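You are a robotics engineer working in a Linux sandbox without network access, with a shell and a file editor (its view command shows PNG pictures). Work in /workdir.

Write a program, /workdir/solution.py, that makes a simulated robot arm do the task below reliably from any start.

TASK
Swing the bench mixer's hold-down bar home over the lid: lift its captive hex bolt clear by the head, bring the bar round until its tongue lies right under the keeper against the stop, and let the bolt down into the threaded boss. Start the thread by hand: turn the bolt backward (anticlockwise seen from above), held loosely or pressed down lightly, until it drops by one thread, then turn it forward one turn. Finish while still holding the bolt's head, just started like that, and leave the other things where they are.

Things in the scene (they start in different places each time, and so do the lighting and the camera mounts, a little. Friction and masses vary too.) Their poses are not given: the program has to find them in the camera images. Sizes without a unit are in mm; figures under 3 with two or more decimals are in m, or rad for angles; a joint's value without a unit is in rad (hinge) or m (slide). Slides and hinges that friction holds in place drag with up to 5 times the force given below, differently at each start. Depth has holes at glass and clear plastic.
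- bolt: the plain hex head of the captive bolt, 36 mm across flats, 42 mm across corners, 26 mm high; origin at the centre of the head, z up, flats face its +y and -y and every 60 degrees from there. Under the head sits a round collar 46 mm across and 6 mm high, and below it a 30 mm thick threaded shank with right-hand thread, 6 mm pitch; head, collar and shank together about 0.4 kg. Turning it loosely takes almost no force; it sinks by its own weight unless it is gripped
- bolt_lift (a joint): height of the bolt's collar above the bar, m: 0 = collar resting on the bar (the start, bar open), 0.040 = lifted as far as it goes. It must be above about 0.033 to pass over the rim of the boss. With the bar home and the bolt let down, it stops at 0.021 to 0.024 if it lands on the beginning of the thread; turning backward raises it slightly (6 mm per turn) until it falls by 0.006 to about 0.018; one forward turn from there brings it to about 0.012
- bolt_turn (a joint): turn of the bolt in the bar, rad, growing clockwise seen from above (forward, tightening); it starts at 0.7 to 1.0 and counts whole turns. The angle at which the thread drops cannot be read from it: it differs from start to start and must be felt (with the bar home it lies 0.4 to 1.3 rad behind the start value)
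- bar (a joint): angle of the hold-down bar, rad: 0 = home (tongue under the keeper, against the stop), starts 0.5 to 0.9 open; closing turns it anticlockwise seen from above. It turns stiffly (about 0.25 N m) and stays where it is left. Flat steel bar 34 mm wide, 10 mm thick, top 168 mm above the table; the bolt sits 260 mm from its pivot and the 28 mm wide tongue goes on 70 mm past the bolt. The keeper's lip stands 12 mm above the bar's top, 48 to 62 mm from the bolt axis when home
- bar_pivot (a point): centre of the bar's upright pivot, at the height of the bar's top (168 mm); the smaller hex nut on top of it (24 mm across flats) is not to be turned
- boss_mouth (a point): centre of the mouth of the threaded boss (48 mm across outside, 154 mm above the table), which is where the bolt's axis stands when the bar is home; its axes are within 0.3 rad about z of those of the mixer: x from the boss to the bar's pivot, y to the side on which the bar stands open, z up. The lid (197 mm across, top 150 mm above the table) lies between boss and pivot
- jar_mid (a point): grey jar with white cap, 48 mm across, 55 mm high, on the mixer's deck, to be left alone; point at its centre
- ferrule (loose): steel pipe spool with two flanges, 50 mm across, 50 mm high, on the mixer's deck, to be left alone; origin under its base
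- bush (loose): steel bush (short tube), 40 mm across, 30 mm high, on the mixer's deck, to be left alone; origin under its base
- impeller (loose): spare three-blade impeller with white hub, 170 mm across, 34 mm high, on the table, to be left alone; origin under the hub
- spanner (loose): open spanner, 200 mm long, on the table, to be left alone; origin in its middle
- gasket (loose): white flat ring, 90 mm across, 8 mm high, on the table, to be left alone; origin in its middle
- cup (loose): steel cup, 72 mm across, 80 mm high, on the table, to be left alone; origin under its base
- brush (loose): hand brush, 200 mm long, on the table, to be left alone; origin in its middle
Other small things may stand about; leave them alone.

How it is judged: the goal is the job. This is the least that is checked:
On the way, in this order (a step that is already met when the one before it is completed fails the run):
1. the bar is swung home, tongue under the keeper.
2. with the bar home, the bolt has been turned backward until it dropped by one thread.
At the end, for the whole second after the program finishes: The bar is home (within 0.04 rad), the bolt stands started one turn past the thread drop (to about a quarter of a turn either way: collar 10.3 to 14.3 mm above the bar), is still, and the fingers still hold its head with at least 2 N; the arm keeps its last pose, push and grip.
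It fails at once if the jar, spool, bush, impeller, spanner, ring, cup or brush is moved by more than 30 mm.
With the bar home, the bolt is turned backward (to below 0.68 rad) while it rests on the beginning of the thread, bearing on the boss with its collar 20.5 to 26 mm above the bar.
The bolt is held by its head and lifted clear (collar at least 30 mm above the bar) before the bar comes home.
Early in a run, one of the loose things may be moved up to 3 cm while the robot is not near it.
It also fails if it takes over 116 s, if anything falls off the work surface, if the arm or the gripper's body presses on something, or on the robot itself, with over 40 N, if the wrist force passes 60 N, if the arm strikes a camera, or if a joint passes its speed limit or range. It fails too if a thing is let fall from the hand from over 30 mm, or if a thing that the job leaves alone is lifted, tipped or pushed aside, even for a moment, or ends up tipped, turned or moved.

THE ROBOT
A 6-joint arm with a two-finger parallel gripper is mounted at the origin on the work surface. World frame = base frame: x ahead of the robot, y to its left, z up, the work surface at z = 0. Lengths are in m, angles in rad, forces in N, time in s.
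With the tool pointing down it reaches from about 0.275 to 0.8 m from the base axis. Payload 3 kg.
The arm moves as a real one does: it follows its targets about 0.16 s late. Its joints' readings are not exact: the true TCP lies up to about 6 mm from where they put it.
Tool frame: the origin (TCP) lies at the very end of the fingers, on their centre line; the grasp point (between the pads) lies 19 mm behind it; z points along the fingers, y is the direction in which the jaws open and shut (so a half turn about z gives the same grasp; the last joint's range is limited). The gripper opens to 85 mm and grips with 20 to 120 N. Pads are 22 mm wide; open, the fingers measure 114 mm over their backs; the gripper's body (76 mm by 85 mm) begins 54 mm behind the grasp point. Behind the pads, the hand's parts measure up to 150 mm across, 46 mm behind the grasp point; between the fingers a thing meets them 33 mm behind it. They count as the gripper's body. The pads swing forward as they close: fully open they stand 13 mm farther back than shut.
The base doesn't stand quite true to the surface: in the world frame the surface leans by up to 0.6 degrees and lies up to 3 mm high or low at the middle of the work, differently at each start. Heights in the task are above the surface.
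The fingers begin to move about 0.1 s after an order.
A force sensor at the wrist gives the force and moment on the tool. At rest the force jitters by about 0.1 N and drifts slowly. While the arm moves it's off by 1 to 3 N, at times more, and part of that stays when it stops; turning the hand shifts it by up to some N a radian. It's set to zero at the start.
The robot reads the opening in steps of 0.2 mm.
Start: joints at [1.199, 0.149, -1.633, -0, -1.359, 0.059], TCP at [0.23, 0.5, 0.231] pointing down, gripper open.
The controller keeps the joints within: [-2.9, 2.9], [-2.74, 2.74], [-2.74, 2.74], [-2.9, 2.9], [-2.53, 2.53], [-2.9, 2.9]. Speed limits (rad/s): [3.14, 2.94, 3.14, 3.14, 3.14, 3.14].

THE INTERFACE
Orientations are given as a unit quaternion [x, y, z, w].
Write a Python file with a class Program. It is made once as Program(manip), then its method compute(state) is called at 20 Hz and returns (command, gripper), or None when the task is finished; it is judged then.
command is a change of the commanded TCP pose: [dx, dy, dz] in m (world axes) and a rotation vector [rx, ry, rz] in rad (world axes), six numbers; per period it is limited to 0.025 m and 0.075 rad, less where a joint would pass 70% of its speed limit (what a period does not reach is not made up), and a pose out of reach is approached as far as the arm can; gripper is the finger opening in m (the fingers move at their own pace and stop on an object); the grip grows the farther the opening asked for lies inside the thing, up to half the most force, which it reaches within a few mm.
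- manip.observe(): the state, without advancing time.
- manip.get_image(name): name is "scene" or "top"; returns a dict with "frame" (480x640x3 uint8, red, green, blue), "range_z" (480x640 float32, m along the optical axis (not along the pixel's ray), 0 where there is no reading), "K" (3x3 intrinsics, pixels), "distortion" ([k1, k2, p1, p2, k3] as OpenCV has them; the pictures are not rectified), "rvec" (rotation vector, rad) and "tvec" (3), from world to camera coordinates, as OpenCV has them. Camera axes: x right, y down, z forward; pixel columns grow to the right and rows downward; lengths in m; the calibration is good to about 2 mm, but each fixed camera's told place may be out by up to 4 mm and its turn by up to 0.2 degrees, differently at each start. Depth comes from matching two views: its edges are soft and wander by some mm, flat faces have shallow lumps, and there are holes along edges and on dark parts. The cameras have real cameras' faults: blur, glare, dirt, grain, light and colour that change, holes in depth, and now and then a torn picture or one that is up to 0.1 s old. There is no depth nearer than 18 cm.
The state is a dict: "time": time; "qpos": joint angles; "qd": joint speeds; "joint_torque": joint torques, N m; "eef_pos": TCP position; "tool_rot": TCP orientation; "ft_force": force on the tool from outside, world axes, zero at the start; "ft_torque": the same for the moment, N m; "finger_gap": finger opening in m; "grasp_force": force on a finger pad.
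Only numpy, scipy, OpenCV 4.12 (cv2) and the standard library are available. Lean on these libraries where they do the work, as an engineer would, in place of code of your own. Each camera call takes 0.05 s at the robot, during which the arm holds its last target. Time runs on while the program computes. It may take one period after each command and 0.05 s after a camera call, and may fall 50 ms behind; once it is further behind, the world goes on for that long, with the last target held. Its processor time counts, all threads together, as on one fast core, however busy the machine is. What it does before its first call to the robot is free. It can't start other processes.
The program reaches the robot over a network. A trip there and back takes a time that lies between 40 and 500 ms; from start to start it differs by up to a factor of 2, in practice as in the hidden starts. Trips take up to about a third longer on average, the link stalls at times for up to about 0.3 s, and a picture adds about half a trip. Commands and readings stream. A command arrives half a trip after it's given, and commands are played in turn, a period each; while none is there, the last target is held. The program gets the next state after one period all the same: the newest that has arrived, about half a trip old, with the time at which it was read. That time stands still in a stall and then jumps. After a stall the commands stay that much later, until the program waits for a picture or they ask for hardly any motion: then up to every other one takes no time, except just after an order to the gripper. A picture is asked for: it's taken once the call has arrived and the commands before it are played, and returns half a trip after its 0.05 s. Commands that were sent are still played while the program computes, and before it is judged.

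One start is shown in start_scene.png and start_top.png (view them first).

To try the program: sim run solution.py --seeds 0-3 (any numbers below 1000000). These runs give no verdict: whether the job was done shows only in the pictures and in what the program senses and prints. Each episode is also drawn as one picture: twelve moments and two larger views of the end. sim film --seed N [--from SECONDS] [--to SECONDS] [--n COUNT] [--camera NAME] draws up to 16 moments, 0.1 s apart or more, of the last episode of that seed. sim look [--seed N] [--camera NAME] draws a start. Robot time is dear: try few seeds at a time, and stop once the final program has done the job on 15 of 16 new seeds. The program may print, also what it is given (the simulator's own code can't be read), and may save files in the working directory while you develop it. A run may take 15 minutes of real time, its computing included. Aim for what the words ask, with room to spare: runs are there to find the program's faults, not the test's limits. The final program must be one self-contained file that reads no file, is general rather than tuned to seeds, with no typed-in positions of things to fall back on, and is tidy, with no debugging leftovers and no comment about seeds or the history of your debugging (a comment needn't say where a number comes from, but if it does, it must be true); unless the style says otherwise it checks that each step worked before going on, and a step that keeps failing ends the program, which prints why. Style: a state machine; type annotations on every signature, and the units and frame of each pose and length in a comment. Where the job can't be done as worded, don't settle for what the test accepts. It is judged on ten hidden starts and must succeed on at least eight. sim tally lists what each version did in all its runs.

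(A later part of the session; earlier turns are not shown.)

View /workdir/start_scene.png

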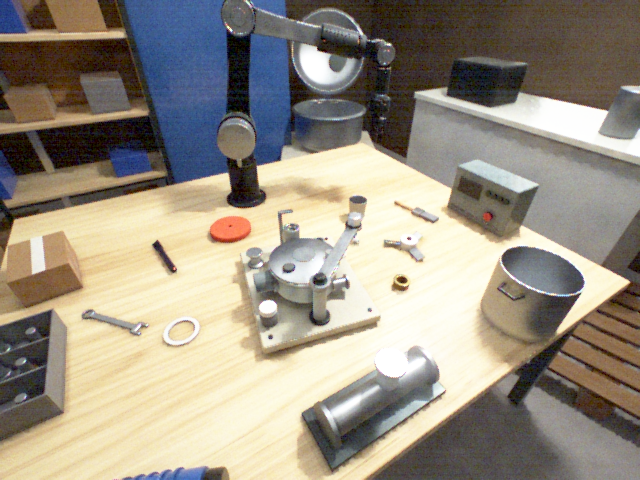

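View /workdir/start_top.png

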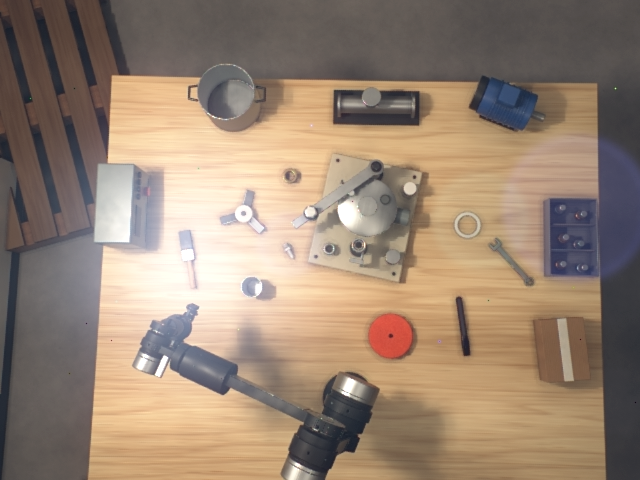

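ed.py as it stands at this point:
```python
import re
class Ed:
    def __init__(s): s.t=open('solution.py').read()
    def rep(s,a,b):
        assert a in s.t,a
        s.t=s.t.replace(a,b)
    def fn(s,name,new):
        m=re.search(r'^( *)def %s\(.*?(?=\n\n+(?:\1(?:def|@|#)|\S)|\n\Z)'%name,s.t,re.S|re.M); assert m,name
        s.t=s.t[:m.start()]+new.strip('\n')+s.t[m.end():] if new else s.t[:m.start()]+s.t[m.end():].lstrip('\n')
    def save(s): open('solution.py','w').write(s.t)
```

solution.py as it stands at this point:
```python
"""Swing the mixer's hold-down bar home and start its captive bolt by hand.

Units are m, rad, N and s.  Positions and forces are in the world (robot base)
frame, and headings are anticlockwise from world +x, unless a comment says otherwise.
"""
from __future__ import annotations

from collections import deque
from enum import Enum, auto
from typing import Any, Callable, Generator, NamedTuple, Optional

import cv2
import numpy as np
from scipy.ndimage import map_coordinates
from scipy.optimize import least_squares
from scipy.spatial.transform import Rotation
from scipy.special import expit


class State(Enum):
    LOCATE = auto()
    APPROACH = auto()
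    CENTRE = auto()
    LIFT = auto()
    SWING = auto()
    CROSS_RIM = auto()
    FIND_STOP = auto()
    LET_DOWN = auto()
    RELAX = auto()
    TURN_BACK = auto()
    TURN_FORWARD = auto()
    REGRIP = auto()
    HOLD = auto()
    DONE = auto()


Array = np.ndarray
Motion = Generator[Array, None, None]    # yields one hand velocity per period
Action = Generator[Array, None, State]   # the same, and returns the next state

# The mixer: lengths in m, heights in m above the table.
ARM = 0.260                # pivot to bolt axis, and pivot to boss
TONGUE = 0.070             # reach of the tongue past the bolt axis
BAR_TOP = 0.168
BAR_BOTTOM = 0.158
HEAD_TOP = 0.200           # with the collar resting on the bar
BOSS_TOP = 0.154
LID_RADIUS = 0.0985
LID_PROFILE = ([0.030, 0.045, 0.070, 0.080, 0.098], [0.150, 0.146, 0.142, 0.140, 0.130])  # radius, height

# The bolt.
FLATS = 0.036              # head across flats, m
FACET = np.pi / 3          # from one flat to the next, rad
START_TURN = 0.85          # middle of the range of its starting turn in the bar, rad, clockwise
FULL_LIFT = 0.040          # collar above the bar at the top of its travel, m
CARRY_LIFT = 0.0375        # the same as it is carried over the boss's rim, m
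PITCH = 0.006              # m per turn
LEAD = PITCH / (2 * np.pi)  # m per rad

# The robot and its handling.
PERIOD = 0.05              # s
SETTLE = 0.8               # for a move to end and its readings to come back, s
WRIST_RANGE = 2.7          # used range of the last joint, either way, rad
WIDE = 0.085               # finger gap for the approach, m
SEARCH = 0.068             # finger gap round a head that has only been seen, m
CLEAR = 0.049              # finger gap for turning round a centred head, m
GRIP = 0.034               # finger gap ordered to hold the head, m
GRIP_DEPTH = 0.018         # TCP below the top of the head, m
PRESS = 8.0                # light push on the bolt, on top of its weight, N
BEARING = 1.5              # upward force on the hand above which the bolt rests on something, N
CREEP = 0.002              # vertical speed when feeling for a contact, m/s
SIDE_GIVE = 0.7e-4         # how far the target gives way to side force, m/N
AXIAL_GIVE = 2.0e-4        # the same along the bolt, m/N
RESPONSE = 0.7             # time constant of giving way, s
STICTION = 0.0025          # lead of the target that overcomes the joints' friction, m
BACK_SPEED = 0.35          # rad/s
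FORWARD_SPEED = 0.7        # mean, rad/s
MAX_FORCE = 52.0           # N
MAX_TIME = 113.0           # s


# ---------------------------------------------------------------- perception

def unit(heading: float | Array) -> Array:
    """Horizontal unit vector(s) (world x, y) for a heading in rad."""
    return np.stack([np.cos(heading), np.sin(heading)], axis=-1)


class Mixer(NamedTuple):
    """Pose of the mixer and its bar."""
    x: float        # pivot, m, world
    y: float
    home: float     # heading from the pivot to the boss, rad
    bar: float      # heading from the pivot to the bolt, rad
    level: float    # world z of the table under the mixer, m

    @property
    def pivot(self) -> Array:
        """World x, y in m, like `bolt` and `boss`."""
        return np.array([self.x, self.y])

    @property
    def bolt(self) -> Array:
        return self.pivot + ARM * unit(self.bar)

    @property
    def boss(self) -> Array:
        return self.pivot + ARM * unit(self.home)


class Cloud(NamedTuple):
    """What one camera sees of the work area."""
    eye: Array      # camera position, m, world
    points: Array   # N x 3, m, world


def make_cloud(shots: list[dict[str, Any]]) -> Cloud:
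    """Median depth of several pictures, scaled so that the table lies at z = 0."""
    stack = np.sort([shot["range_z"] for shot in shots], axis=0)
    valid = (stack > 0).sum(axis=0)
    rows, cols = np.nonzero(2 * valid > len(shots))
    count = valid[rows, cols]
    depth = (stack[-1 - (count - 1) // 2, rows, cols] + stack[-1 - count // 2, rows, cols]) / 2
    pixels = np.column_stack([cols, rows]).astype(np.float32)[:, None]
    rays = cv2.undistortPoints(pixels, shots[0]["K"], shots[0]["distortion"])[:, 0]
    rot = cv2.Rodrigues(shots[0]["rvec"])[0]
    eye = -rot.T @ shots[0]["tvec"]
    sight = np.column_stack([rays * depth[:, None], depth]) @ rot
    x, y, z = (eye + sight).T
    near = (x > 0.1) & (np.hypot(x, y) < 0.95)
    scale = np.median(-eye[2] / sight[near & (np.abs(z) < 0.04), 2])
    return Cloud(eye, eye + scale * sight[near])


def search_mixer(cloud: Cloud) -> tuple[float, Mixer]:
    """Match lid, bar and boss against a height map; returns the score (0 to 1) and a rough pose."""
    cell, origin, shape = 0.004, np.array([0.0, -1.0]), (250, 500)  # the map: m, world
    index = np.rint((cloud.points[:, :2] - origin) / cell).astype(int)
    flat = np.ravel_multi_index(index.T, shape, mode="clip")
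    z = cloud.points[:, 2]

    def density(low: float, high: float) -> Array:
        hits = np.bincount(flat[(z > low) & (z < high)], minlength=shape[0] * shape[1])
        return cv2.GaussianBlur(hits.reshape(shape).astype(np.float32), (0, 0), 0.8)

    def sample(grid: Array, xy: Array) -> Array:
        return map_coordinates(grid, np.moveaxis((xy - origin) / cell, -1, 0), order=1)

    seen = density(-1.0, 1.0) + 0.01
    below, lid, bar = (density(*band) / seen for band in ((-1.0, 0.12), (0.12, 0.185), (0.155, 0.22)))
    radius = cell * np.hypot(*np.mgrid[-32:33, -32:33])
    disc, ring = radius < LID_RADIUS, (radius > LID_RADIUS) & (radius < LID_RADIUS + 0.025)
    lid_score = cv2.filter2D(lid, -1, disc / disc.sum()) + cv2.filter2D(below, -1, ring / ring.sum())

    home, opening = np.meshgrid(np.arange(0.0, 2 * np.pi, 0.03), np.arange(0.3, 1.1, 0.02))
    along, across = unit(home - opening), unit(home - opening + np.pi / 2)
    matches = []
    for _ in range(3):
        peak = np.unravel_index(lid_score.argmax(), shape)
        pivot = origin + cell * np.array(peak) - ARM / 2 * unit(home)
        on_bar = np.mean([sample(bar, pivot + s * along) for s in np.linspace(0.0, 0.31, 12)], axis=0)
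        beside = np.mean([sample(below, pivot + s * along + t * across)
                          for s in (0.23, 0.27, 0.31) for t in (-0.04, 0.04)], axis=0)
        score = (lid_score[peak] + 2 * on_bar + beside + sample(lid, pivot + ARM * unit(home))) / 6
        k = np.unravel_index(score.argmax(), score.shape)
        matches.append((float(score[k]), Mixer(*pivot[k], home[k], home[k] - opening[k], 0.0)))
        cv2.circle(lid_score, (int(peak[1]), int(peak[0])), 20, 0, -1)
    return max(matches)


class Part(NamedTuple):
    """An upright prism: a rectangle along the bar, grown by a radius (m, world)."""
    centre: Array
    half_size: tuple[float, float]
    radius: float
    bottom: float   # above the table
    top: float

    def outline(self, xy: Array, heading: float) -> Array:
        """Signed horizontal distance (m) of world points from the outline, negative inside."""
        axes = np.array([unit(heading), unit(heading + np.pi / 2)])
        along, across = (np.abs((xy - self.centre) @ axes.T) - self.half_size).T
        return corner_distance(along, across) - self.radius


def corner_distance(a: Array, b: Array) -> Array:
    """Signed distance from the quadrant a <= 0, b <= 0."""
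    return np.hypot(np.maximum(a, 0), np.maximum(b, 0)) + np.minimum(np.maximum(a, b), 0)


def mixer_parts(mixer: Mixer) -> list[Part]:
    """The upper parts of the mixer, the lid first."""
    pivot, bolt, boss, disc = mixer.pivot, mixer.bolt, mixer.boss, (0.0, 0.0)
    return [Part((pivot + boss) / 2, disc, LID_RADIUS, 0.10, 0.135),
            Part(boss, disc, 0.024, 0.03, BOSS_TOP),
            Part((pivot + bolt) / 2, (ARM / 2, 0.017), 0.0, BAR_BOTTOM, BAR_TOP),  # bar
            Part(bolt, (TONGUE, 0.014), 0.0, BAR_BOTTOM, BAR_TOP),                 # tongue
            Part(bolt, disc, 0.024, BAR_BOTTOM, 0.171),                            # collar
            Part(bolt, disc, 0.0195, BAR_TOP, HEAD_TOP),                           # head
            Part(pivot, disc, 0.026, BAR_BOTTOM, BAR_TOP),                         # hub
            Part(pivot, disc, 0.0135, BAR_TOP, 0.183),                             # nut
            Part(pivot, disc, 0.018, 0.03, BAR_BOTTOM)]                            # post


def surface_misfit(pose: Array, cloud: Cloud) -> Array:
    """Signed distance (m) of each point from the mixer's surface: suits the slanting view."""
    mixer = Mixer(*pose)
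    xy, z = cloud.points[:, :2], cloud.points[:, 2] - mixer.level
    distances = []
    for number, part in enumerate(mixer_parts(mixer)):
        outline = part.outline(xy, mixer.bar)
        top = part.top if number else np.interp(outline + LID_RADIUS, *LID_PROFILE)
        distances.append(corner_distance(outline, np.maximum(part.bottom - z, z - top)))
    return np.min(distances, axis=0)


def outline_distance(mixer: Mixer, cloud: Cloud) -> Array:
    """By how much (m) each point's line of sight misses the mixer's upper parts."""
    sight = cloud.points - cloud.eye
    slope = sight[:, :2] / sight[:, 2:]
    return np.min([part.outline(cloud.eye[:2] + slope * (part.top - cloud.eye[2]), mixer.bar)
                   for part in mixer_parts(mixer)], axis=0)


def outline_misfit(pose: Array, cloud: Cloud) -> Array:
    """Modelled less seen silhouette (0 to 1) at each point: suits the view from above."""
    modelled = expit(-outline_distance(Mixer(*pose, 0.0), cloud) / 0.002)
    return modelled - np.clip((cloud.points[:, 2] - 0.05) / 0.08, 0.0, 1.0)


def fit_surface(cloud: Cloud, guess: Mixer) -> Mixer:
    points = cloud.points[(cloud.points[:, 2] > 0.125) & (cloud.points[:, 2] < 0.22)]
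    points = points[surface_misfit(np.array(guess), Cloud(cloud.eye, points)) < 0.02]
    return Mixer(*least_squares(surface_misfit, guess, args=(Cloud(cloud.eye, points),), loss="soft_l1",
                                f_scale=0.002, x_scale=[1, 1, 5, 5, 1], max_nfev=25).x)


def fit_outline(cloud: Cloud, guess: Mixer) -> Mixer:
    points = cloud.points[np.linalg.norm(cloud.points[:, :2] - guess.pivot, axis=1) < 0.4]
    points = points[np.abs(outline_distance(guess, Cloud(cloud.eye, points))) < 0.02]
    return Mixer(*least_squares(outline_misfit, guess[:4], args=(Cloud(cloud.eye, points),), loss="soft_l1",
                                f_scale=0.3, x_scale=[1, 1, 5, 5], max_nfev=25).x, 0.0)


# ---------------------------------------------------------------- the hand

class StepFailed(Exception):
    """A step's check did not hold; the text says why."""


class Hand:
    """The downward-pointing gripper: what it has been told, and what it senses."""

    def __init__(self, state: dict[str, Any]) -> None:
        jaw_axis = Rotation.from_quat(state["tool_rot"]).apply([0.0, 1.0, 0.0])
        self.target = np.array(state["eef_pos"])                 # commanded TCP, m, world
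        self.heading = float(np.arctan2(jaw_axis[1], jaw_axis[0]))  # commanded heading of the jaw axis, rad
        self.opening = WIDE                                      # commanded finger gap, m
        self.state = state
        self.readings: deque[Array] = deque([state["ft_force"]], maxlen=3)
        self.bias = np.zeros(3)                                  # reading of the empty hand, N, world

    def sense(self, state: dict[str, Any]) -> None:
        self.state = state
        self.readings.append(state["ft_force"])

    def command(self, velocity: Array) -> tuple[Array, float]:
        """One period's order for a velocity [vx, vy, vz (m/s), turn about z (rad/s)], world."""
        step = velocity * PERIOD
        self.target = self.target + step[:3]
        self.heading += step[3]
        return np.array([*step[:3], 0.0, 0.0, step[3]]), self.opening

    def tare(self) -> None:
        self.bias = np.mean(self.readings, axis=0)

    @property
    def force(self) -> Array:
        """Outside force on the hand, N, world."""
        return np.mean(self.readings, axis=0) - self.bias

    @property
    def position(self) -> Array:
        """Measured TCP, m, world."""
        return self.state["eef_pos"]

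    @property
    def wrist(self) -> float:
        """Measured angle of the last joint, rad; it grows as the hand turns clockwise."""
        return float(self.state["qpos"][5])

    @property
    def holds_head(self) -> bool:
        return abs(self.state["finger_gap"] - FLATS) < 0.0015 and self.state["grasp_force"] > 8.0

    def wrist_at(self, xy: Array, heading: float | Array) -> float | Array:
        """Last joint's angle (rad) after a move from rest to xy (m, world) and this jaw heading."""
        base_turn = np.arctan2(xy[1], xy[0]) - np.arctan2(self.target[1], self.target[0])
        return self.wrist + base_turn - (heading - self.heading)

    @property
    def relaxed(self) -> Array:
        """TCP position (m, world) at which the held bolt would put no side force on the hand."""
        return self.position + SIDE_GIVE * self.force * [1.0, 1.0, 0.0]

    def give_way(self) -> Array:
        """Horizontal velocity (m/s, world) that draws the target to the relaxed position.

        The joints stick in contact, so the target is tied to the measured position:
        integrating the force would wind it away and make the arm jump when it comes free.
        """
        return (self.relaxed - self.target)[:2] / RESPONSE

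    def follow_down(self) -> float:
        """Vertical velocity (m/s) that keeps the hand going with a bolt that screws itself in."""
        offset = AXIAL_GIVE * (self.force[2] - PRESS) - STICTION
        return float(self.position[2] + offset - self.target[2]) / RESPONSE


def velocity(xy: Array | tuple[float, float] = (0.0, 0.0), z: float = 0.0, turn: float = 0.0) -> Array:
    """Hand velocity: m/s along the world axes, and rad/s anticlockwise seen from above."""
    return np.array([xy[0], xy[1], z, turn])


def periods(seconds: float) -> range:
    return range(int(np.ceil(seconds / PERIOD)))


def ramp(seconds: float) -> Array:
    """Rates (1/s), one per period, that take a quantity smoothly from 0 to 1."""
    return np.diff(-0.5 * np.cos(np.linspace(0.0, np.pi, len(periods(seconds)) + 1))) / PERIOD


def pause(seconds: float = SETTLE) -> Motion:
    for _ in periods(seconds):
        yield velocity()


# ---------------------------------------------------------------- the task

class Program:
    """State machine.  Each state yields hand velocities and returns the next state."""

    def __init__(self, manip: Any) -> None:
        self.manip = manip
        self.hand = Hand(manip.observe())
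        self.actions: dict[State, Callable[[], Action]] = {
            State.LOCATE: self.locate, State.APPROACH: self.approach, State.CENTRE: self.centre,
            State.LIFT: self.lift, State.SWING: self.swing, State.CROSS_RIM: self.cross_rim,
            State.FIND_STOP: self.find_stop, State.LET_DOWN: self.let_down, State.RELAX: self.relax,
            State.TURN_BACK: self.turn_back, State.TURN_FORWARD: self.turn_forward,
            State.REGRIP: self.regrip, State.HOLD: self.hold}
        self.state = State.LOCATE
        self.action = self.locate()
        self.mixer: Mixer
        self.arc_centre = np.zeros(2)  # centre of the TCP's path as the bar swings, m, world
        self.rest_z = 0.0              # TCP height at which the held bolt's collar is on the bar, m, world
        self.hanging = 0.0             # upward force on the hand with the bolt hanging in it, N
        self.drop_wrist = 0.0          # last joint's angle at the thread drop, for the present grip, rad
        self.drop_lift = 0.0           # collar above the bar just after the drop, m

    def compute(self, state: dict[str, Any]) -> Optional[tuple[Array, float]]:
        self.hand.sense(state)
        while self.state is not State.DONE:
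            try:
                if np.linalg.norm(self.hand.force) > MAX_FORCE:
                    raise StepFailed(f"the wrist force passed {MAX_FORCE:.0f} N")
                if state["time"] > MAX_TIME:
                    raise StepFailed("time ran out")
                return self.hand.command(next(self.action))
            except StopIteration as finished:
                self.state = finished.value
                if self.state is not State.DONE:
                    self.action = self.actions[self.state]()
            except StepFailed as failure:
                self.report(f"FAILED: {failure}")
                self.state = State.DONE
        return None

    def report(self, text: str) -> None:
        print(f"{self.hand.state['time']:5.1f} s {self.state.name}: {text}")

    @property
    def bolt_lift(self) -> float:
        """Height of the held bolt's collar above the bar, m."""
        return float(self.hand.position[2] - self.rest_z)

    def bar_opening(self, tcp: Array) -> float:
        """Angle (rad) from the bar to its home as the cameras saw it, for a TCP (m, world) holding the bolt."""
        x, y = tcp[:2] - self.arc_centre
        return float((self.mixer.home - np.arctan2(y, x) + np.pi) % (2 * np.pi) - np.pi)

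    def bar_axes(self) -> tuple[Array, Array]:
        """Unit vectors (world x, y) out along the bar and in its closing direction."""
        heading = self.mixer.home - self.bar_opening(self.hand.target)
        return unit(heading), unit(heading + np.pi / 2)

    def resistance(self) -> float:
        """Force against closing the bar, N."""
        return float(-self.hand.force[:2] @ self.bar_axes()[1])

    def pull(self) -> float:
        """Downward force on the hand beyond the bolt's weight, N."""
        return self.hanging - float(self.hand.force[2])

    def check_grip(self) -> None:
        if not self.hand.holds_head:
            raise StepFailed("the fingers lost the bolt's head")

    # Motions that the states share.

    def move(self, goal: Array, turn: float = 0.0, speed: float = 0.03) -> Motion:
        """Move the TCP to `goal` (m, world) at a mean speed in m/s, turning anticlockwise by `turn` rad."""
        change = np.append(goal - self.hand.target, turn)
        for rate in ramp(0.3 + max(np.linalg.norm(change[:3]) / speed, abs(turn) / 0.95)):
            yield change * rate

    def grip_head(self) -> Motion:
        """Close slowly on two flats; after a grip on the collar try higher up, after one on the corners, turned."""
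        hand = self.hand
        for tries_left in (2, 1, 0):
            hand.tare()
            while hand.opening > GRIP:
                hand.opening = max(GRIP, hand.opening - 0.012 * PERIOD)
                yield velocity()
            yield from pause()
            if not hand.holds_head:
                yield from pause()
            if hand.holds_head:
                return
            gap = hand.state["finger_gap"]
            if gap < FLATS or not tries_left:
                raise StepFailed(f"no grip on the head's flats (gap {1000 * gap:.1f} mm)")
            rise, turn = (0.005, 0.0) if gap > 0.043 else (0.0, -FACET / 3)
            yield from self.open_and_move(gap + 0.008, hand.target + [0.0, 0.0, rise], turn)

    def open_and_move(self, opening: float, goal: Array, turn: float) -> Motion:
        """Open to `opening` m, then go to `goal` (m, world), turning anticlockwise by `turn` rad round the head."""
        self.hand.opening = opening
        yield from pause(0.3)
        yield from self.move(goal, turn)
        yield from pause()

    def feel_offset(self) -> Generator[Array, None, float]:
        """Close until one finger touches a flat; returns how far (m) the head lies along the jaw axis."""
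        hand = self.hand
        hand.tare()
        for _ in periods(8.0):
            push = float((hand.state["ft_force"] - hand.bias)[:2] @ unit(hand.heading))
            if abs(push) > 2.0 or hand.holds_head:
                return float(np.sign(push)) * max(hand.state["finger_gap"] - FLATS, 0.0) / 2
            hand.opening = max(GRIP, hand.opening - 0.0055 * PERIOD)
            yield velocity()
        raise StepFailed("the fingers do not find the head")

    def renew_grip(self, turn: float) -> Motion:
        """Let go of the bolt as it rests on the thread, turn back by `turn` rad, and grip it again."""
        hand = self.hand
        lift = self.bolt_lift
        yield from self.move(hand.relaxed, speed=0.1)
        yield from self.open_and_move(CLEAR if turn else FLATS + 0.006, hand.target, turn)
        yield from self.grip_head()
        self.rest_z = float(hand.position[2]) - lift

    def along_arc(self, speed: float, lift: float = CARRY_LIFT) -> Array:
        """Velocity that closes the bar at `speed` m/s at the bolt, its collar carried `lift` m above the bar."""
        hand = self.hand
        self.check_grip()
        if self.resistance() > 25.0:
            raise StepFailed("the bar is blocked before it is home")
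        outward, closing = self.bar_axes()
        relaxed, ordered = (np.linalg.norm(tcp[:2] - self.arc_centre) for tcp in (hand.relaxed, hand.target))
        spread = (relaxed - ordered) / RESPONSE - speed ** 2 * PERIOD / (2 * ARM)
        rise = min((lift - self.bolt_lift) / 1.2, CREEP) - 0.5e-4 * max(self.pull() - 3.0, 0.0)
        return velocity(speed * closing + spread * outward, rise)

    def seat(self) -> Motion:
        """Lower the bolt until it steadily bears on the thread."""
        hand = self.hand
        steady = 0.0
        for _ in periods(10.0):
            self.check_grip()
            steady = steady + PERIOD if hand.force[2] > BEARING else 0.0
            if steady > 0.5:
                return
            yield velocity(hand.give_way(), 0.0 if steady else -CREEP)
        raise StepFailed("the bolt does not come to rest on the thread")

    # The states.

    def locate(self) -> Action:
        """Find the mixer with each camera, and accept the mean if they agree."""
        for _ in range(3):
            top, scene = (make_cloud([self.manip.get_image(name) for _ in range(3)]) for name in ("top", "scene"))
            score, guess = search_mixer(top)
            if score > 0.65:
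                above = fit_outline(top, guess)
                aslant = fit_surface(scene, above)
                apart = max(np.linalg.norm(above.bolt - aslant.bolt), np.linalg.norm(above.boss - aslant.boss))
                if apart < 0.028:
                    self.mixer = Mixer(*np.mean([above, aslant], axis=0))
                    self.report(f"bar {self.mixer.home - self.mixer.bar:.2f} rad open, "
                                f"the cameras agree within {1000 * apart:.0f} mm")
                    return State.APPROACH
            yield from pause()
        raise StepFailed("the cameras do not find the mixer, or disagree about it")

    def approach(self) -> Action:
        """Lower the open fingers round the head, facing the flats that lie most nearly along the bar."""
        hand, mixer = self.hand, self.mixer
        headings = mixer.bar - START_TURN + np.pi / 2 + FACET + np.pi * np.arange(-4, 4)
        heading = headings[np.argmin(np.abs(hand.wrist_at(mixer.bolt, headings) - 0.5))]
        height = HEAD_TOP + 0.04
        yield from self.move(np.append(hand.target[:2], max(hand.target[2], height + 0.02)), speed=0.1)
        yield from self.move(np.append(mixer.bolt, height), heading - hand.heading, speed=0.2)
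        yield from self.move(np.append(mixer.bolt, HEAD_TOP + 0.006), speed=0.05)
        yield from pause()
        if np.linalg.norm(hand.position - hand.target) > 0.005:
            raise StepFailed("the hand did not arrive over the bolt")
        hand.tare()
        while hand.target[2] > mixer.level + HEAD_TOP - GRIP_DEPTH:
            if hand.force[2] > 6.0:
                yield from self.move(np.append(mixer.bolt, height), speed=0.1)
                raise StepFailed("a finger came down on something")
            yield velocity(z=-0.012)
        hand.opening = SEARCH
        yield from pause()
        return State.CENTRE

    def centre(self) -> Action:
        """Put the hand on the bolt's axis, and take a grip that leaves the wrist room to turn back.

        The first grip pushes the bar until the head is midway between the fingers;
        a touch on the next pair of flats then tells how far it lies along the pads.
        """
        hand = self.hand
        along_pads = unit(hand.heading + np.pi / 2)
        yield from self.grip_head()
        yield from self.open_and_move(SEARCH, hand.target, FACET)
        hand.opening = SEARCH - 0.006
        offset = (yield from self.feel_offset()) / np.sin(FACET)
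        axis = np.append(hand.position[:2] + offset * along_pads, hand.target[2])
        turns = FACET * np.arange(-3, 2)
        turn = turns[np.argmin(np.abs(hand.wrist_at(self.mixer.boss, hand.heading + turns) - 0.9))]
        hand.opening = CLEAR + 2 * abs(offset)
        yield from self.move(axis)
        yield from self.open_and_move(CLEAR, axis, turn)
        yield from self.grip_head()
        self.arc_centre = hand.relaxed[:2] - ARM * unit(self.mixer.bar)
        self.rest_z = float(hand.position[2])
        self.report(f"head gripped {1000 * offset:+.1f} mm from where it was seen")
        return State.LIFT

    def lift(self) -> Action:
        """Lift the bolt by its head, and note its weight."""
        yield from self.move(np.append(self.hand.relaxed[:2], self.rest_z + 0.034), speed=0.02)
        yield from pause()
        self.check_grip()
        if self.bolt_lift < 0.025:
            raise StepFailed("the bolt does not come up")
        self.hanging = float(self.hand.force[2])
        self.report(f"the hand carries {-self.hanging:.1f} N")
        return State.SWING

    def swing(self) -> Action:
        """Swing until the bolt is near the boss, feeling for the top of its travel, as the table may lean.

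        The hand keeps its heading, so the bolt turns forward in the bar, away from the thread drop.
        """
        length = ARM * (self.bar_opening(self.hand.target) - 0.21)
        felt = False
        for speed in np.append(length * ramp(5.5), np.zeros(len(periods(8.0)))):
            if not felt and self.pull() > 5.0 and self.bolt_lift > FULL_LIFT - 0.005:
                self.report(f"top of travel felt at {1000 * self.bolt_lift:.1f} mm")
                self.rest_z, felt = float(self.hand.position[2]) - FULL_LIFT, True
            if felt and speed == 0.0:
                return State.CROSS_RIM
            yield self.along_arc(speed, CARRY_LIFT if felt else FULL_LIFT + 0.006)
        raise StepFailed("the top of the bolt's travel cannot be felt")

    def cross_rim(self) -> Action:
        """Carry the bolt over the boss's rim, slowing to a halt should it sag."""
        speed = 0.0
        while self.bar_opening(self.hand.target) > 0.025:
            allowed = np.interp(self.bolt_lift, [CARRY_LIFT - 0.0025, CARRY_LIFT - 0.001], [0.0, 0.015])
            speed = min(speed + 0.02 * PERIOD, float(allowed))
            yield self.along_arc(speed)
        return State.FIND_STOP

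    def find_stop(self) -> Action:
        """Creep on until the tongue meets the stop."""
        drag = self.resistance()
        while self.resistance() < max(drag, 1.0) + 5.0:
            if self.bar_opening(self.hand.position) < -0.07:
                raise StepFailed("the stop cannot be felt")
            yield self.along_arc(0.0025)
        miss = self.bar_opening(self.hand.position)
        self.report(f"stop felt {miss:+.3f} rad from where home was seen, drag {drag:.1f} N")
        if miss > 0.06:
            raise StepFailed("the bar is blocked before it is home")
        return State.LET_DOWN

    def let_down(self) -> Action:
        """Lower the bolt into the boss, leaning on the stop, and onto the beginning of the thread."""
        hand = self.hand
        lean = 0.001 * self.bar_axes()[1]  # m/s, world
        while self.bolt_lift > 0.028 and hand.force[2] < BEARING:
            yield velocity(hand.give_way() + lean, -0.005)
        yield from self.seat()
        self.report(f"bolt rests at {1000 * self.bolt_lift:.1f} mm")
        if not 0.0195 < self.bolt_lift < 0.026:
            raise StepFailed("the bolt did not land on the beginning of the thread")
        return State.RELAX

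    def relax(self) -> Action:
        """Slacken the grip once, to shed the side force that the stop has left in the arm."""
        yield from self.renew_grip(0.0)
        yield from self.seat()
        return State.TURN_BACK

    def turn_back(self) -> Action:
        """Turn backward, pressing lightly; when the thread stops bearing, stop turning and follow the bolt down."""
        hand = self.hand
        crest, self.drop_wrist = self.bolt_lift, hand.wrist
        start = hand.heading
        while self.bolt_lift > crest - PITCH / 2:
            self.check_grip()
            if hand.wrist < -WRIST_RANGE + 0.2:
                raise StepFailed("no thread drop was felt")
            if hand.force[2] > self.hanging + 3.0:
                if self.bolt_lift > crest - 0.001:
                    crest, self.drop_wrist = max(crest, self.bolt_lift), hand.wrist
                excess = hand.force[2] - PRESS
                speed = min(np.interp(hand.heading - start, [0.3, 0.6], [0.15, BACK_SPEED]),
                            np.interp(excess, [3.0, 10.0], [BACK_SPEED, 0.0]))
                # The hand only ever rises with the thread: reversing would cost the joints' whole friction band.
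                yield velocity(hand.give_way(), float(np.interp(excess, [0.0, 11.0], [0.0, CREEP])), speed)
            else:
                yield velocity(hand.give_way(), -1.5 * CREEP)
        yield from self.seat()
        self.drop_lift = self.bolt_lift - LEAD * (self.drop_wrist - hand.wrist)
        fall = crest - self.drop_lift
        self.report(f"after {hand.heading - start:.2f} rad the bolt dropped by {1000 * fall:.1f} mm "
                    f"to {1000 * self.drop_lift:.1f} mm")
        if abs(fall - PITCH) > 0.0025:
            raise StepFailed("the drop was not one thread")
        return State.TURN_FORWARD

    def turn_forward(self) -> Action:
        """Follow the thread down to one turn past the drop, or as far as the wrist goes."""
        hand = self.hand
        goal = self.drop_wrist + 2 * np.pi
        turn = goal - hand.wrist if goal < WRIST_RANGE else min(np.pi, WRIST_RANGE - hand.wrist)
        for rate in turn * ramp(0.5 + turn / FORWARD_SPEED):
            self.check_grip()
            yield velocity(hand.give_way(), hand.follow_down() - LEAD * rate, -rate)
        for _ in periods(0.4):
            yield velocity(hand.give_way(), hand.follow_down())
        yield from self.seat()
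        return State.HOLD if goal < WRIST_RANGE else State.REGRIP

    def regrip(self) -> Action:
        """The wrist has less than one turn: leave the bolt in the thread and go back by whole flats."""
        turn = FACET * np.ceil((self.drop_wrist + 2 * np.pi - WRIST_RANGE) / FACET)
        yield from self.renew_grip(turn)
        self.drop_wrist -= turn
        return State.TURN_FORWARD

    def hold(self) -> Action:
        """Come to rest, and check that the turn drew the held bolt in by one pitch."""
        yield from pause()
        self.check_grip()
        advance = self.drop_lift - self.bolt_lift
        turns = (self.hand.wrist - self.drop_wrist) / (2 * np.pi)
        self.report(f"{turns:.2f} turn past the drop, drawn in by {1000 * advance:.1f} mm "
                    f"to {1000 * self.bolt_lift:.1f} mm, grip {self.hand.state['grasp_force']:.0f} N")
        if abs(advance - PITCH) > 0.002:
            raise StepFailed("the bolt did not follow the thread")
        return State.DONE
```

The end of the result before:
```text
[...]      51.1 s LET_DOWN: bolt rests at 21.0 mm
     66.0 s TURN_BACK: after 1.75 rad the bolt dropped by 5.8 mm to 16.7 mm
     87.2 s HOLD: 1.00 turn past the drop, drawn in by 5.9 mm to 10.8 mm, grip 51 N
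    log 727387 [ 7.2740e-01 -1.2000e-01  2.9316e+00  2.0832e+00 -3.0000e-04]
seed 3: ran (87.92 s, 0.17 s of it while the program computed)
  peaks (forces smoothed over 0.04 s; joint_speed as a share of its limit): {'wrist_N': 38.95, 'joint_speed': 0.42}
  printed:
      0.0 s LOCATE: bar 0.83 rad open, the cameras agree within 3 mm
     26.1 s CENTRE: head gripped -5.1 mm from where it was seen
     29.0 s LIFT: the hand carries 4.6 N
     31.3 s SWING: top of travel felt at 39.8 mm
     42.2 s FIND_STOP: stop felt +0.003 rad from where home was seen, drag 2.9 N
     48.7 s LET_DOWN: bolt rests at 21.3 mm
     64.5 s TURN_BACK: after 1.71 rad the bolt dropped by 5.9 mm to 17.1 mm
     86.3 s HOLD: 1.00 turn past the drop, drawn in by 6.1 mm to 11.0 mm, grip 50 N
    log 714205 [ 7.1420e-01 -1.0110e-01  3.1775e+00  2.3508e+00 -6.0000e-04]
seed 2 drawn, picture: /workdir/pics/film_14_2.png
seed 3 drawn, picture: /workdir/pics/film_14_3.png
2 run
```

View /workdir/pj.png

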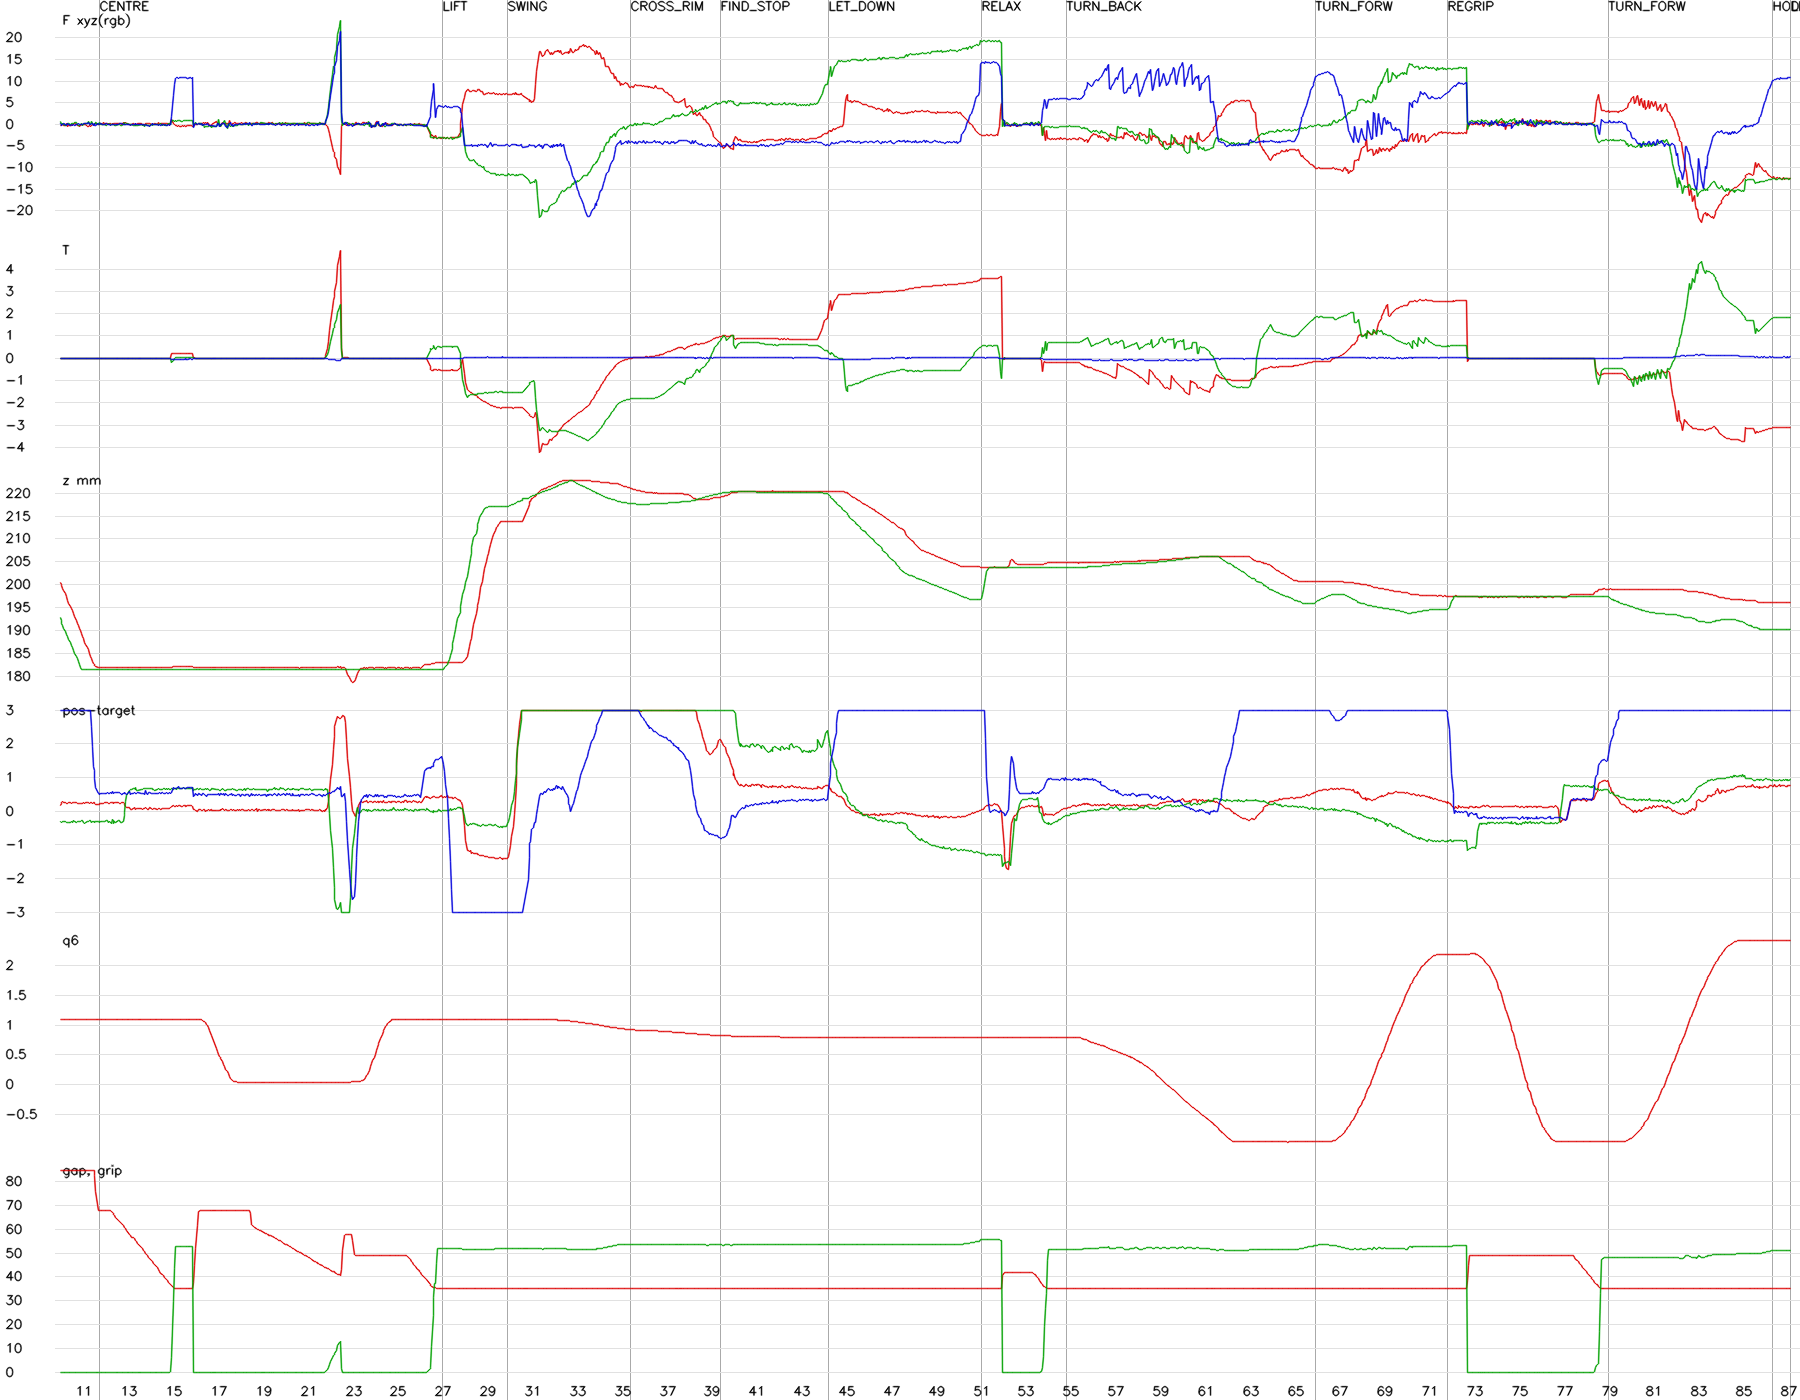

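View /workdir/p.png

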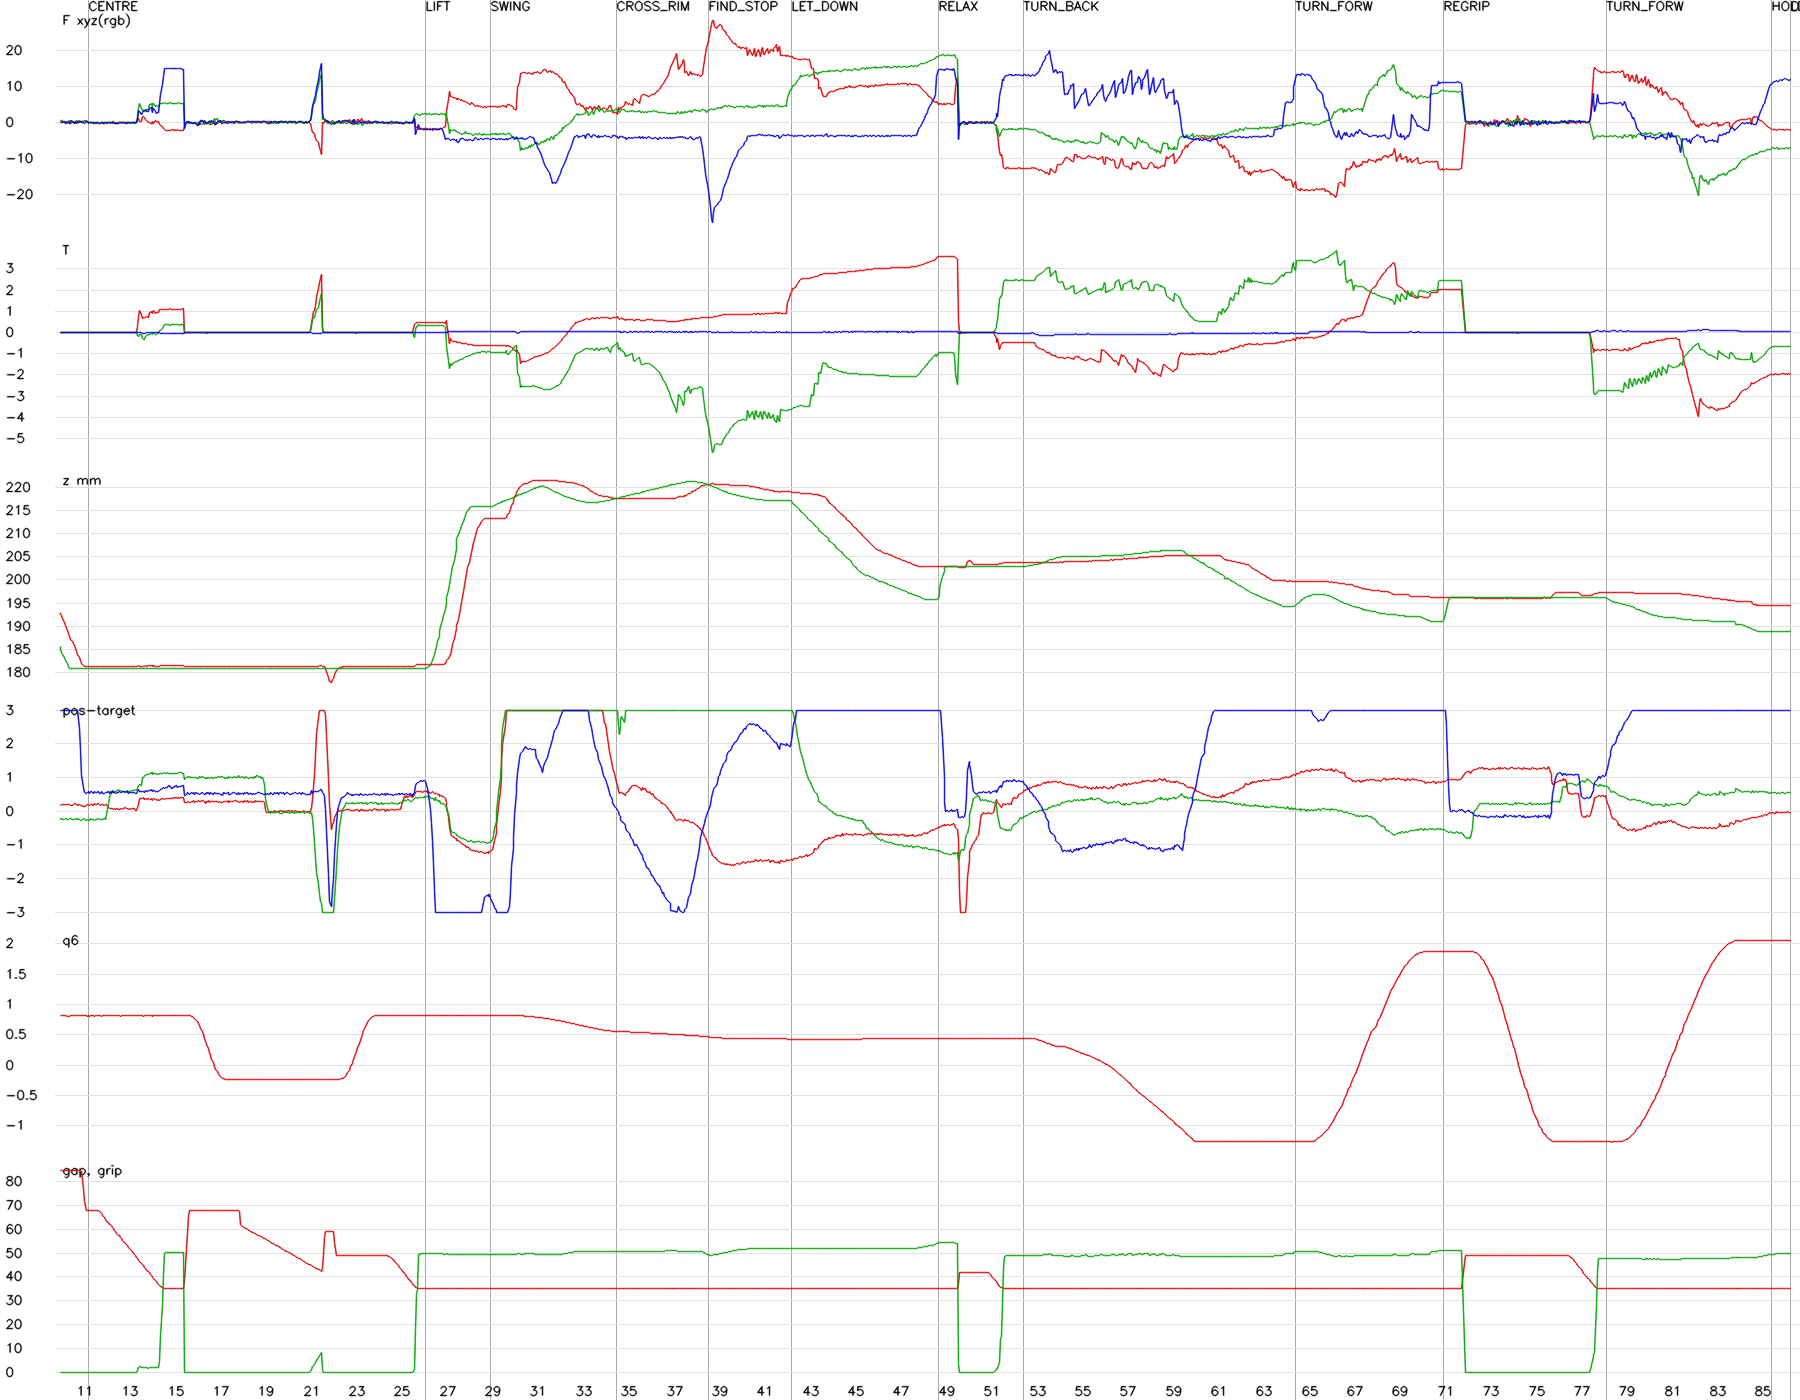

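```bash
cd /workdir; python3 - <<'E'
from ed import *
e=Ed()
e.rep("CARRY_LIFT = 0.0375","CARRY_LIFT = 0.037 ")
e.rep("[CARRY_LIFT - 0.0025, CARRY_LIFT - 0.001]","[CARRY_LIFT - 0.0025, CARRY_LIFT - 0.0015]")
e.rep('''        for _ in periods(8.0):
            push''','''        for _ in periods(10.0):
            push''')
e.rep("abs(push) > 2.0","abs(push) > 1.5")
e.rep('''            hand.opening = max(GRIP, hand.opening - 0.0055 * PERIOD)
''','''            speed = float(np.interp(hand.opening, [CLEAR, SEARCH], [0.004, 0.007]))
            hand.opening = max(GRIP, hand.opening - speed * PERIOD)
''')
e.rep("        hand.opening = SEARCH - 0.006\n","")
e.rep('''        hand.opening = CLEAR + 2 * abs(offset)
        yield from self.move(axis)
        yield from self.open_and_move(CLEAR, axis, turn)
''','''        yield from self.open_and_move(CLEAR + 2 * abs(offset), axis, turn)
        hand.opening = CLEAR
''')
e.rep('''        rise = min((lift - self.bolt_lift) / 1.2, CREEP) - 0.5e-4 * max(self.pull() - 3.0, 0.0)
''','''        if self.at_top():
            self.rest_z = float(hand.position[2]) - FULL_LIFT
        sag = lift - self.bolt_lift
        rise = min((sag - np.clip(sag, -0.0007, 0.0007)) / (1.5 * RESPONSE), CREEP)
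        rise -= SIDE_GIVE * max(self.pull() - 5.0, 0.0) / (1.5 * RESPONSE)
''')
e.rep('''    def check_grip(''','''    def at_top(self) -> bool:
        """Whether the bolt is pulled against the top of its travel."""
        return self.pull() > 5.0 and self.bolt_lift > FULL_LIFT - 0.004

    def check_grip(''')
e.fn('swing','''
    def swing(self) -> Action:
        """Swing until the bolt is near the boss, and there feel for the top of its travel, as the table may lean.

        The hand keeps its heading, so the bolt turns forward in the bar, away from the thread drop.
        """
        speeds = ARM * (self.bar_opening(self.hand.target) - 0.21) * ramp(5.5)
        plain = len(periods(2.0))
        for speed in speeds[:plain]:
            yield self.along_arc(speed, FIRST_LIFT)
        felt = False
        for speed in np.append(speeds[plain:], np.zeros(len(periods(8.0)))):
            felt = felt or self.at_top()
            if felt and speed == 0.0:
                return State.CROSS_RIM
            yield self.along_arc(speed, CARRY_LIFT if felt else FULL_LIFT + 0.006)
        raise StepFailed("the top of the bolt's travel cannot be felt")
''')
e.rep("self.rest_z + 0.034","self.rest_z + FIRST_LIFT")
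e.rep("CARRY_LIFT = 0.037 ","FIRST_LIFT = 0.035         # the same as the swing begins, m\nCARRY_LIFT = 0.037 ")
e.rep("0.0195 < self.bolt_lift","0.019 < self.bolt_lift")
e.save()
E
cat > summ.py <<'E'
import pickle,numpy as np,itertools
for l in open('out'):
    w=l.split()
    if w and w[0]=='log':
        L=pickle.load(open(f'data/l{w[1]}.pkl','rb'))
        print(w[1],' '.join(f"{k[:9]}:{max(np.linalg.norm(x[5]) for x in g):.0f}" for k,g in itertools.groupby(L,lambda x:x[0])),'| back Fz max %.0f'%max([x[5][2] for x in L if x[0]=='TURN_BACK']+[0]))
E
cat solution.py logtail.py > dev.py; python3 -c "import dev" && sim run dev.py --seeds 4-9 | tee out; python3 summ.py
```

```text
seed 4: ran (91.31 s, 0.3 s of it while the program computed)
  peaks (forces smoothed over 0.04 s; joint_speed as a share of its limit): {'wrist_N': 28.1, 'joint_speed': 0.42}
  printed:
      0.0 s LOCATE: bar 0.78 rad open, the cameras agree within 6 mm
     27.8 s CENTRE: head gripped +2.5 mm from where it was seen
     30.7 s LIFT: the hand carries 4.4 N
     40.5 s FIND_STOP: stop felt +0.022 rad from where home was seen, drag 2.6 N
     46.5 s LET_DOWN: bolt rests at 22.6 mm
     68.4 s TURN_BACK: after 1.67 rad the bolt dropped by 5.8 mm to 18.1 mm
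     89.8 s HOLD: 1.00 turn past the drop, drawn in by 6.1 mm to 12.0 mm, grip 56 N
    log 757462 [ 7.5750e-01 -8.5100e-02  2.9332e+00  2.1520e+00  4.0000e-04]
seed 5: ran (85.57 s, 0.28 s of it while the program computed)
  peaks (forces smoothed over 0.04 s; joint_speed as a share of its limit): {'wrist_N': 23.3, 'joint_speed': 0.42}
  printed:
      0.0 s LOCATE: bar 0.68 rad open, the cameras agree within 5 mm
     27.4 s CENTRE: head gripped -1.6 mm from where it was seen
     30.5 s LIFT: the hand carries 4.0 N
     43.4 s FIND_STOP: stop felt +0.002 rad from where home was seen, drag 0.7 N
     49.7 s LET_DOWN: bolt rests at 21.9 mm
     63.9 s TURN_BACK: after 1.51 rad the bolt dropped by 5.7 mm to 17.5 mm
     84.0 s HOLD: 1.00 turn past the drop, drawn in by 6.1 mm to 11.4 mm, grip 59 N
    log 756512 [ 7.5650e-01 -2.7300e-02  3.0289e+00  2.3487e+00  4.0000e-04]
seed 6: ran (88.67 s, 0.28 s of it while the program computed)
  peaks (forces smoothed over 0.04 s; joint_speed as a share of its limit): {'wrist_N': 27.64, 'joint_speed': 0.42}
  printed:
      0.0 s LOCATE: bar 0.63 rad open, the cameras agree within 7 mm
     28.1 s CENTRE: head gripped -1.3 mm from where it was seen
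     31.0 s LIFT: the hand carries 4.1 N
     43.6 s FIND_STOP: stop felt +0.014 rad from where home was seen, drag 3.8 N
     49.9 s LET_DOWN: bolt rests at 22.3 mm
     65.9 s TURN_BACK: after 2.01 rad the bolt dropped by 5.5 mm to 18.1 mm
     87.1 s HOLD: 1.00 turn past the drop, drawn in by 6.1 mm to 12.1 mm, grip 59 N
    log 741832 [ 0.7418 -0.0943  3.0849  2.4546  0.    ]
seed 7: ran (86.93 s, 0.28 s of it while the program computed)
  peaks (forces smoothed over 0.04 s; joint_speed as a share of its limit): {'wrist_N': 40.16, 'joint_speed': 0.42}
  printed:
      0.0 s LOCATE: bar 0.62 rad open, the cameras agree within 6 mm
     29.2 s CENTRE: head gripped -1.5 mm from where it was seen
     32.1 s LIFT: the hand carries 4.1 N
     43.7 s FIND_STOP: stop felt +0.010 rad from where home was seen, drag 3.4 N
     49.8 s LET_DOWN: bolt rests at 21.6 mm
     65.2 s TURN_BACK: after 1.78 rad the bolt dropped by 5.9 mm to 17.5 mm
     85.2 s HOLD: 1.00 turn past the drop, drawn in by 6.2 mm to 11.4 mm, grip 62 N
    log 744671 [ 7.4470e-01 -1.4500e-02  3.0139e+00  2.3975e+00  9.0000e-04]
seed 8: ran (90.52 s, 0.27 s of it while the program computed)
  peaks (forces smoothed over 0.04 s; joint_speed as a share of its limit): {'wrist_N': 35.3, 'joint_speed': 0.42}
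  printed:
      0.0 s LOCATE: bar 0.88 rad open, the cameras agree within 7 mm
     27.7 s CENTRE: head gripped -4.2 mm from where it was seen
     30.6 s LIFT: the hand carries 5.0 N
     44.0 s FIND_STOP: stop felt -0.003 rad from where home was seen, drag 3.2 N
     49.8 s LET_DOWN: bolt rests at 22.3 mm
     68.7 s TURN_BACK: after 1.88 rad the bolt dropped by 5.9 mm to 18.0 mm
     88.8 s HOLD: 1.00 turn past the drop, drawn in by 5.8 mm to 12.2 mm, grip 51 N
    log 730974 [ 7.3100e-01  3.5300e-02  3.2833e+00  2.4063e+00 -1.0000e-03]
seed 9: ran (94.28 s, 0.21 s of it while the program computed)
  peaks (forces smoothed over 0.04 s; joint_speed as a share of its limit): {'wrist_N': 36.73, 'joint_speed': 0.42}
  printed:
      0.0 s LOCATE: bar 0.65 rad open, the cameras agree within 9 mm
     29.5 s CENTRE: head gripped +0.6 mm from where it was seen
     32.4 s LIFT: the hand carries 5.1 N
     47.5 s FIND_STOP: stop felt +0.004 rad from where home was seen, drag 3.2 N
     53.7 s LET_DOWN: bolt rests at 22.3 mm
     71.0 s TURN_BACK: after 2.01 rad the bolt dropped by 5.9 mm to 17.9 mm
     92.7 s HOLD: 1.00 turn past the drop, drawn in by 5.8 mm to 12.1 mm, grip 50 N
    log 762660 [ 7.6270e-01 -7.3200e-02  3.2871e+00  2.6322e+00 -3.0000e-04]
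seed 4 drawn, picture: /workdir/pics/film_20_4.png
seed 5 drawn, picture: /workdir/pics/film_20_5.png
seed 6 drawn, picture: /workdir/pics/film_20_6.png
seed 7 drawn, picture: /workdir/pics/film_20_7.png
seed 8 drawn, picture: /workdir/pics/film_20_8.png
seed 9 drawn, picture: /workdir/pics/film_20_9.png
6 run
757462 APPROACH:3 CENTRE:13 LIFT:6 SWING:14 CROSS_RIM:14 FIND_STOP:11 LET_DOWN:13 RELAX:12 TURN_BACK:29 TURN_FORW:16 REGRIP:12 TURN_FORW:26 HOLD:18 DONE:18 | back Fz max 25
756512 APPROACH:2 CENTRE:17 LIFT:13 SWING:23 CROSS_RIM:11 FIND_STOP:9 LET_DOWN:17 RELAX:17 TURN_BACK:16 TURN_FORW:18 REGRIP:19 TURN_FORW:21 HOLD:22 DONE:22 | back Fz max 15
741832 APPROACH:3 CENTRE:18 LIFT:14 SWING:20 CROSS_RIM:16 FIND_STOP:17 LET_DOWN:21 RELAX:17 TURN_BACK:25 TURN_FORW:26 REGRIP:20 TURN_FORW:29 HOLD:18 DONE:18 | back Fz max 19
744671 APPROACH:2 CENTRE:17 LIFT:10 SWING:22 CROSS_RIM:11 FIND_STOP:11 LET_DOWN:18 RELAX:23 TURN_BACK:17 TURN_FORW:23 REGRIP:23 TURN_FORW:41 HOLD:26 DONE:18 | back Fz max 15
730974 APPROACH:3 CENTRE:22 LIFT:10 SWING:22 CROSS_RIM:15 FIND_STOP:16 LET_DOWN:21 RELAX:21 TURN_BACK:24 TURN_FORW:35 REGRIP:15 TURN_FORW:21 HOLD:17 DONE:16 | back Fz max 20
762660 APPROACH:2 CENTRE:15 LIFT:9 SWING:16 CROSS_RIM:37 FIND_STOP:20 LET_DOWN:23 RELAX:22 TURN_BACK:22 TURN_FORW:14 REGRIP:14 TURN_FORW:14 HOLD:13 DONE:13 | back Fz max 20
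```

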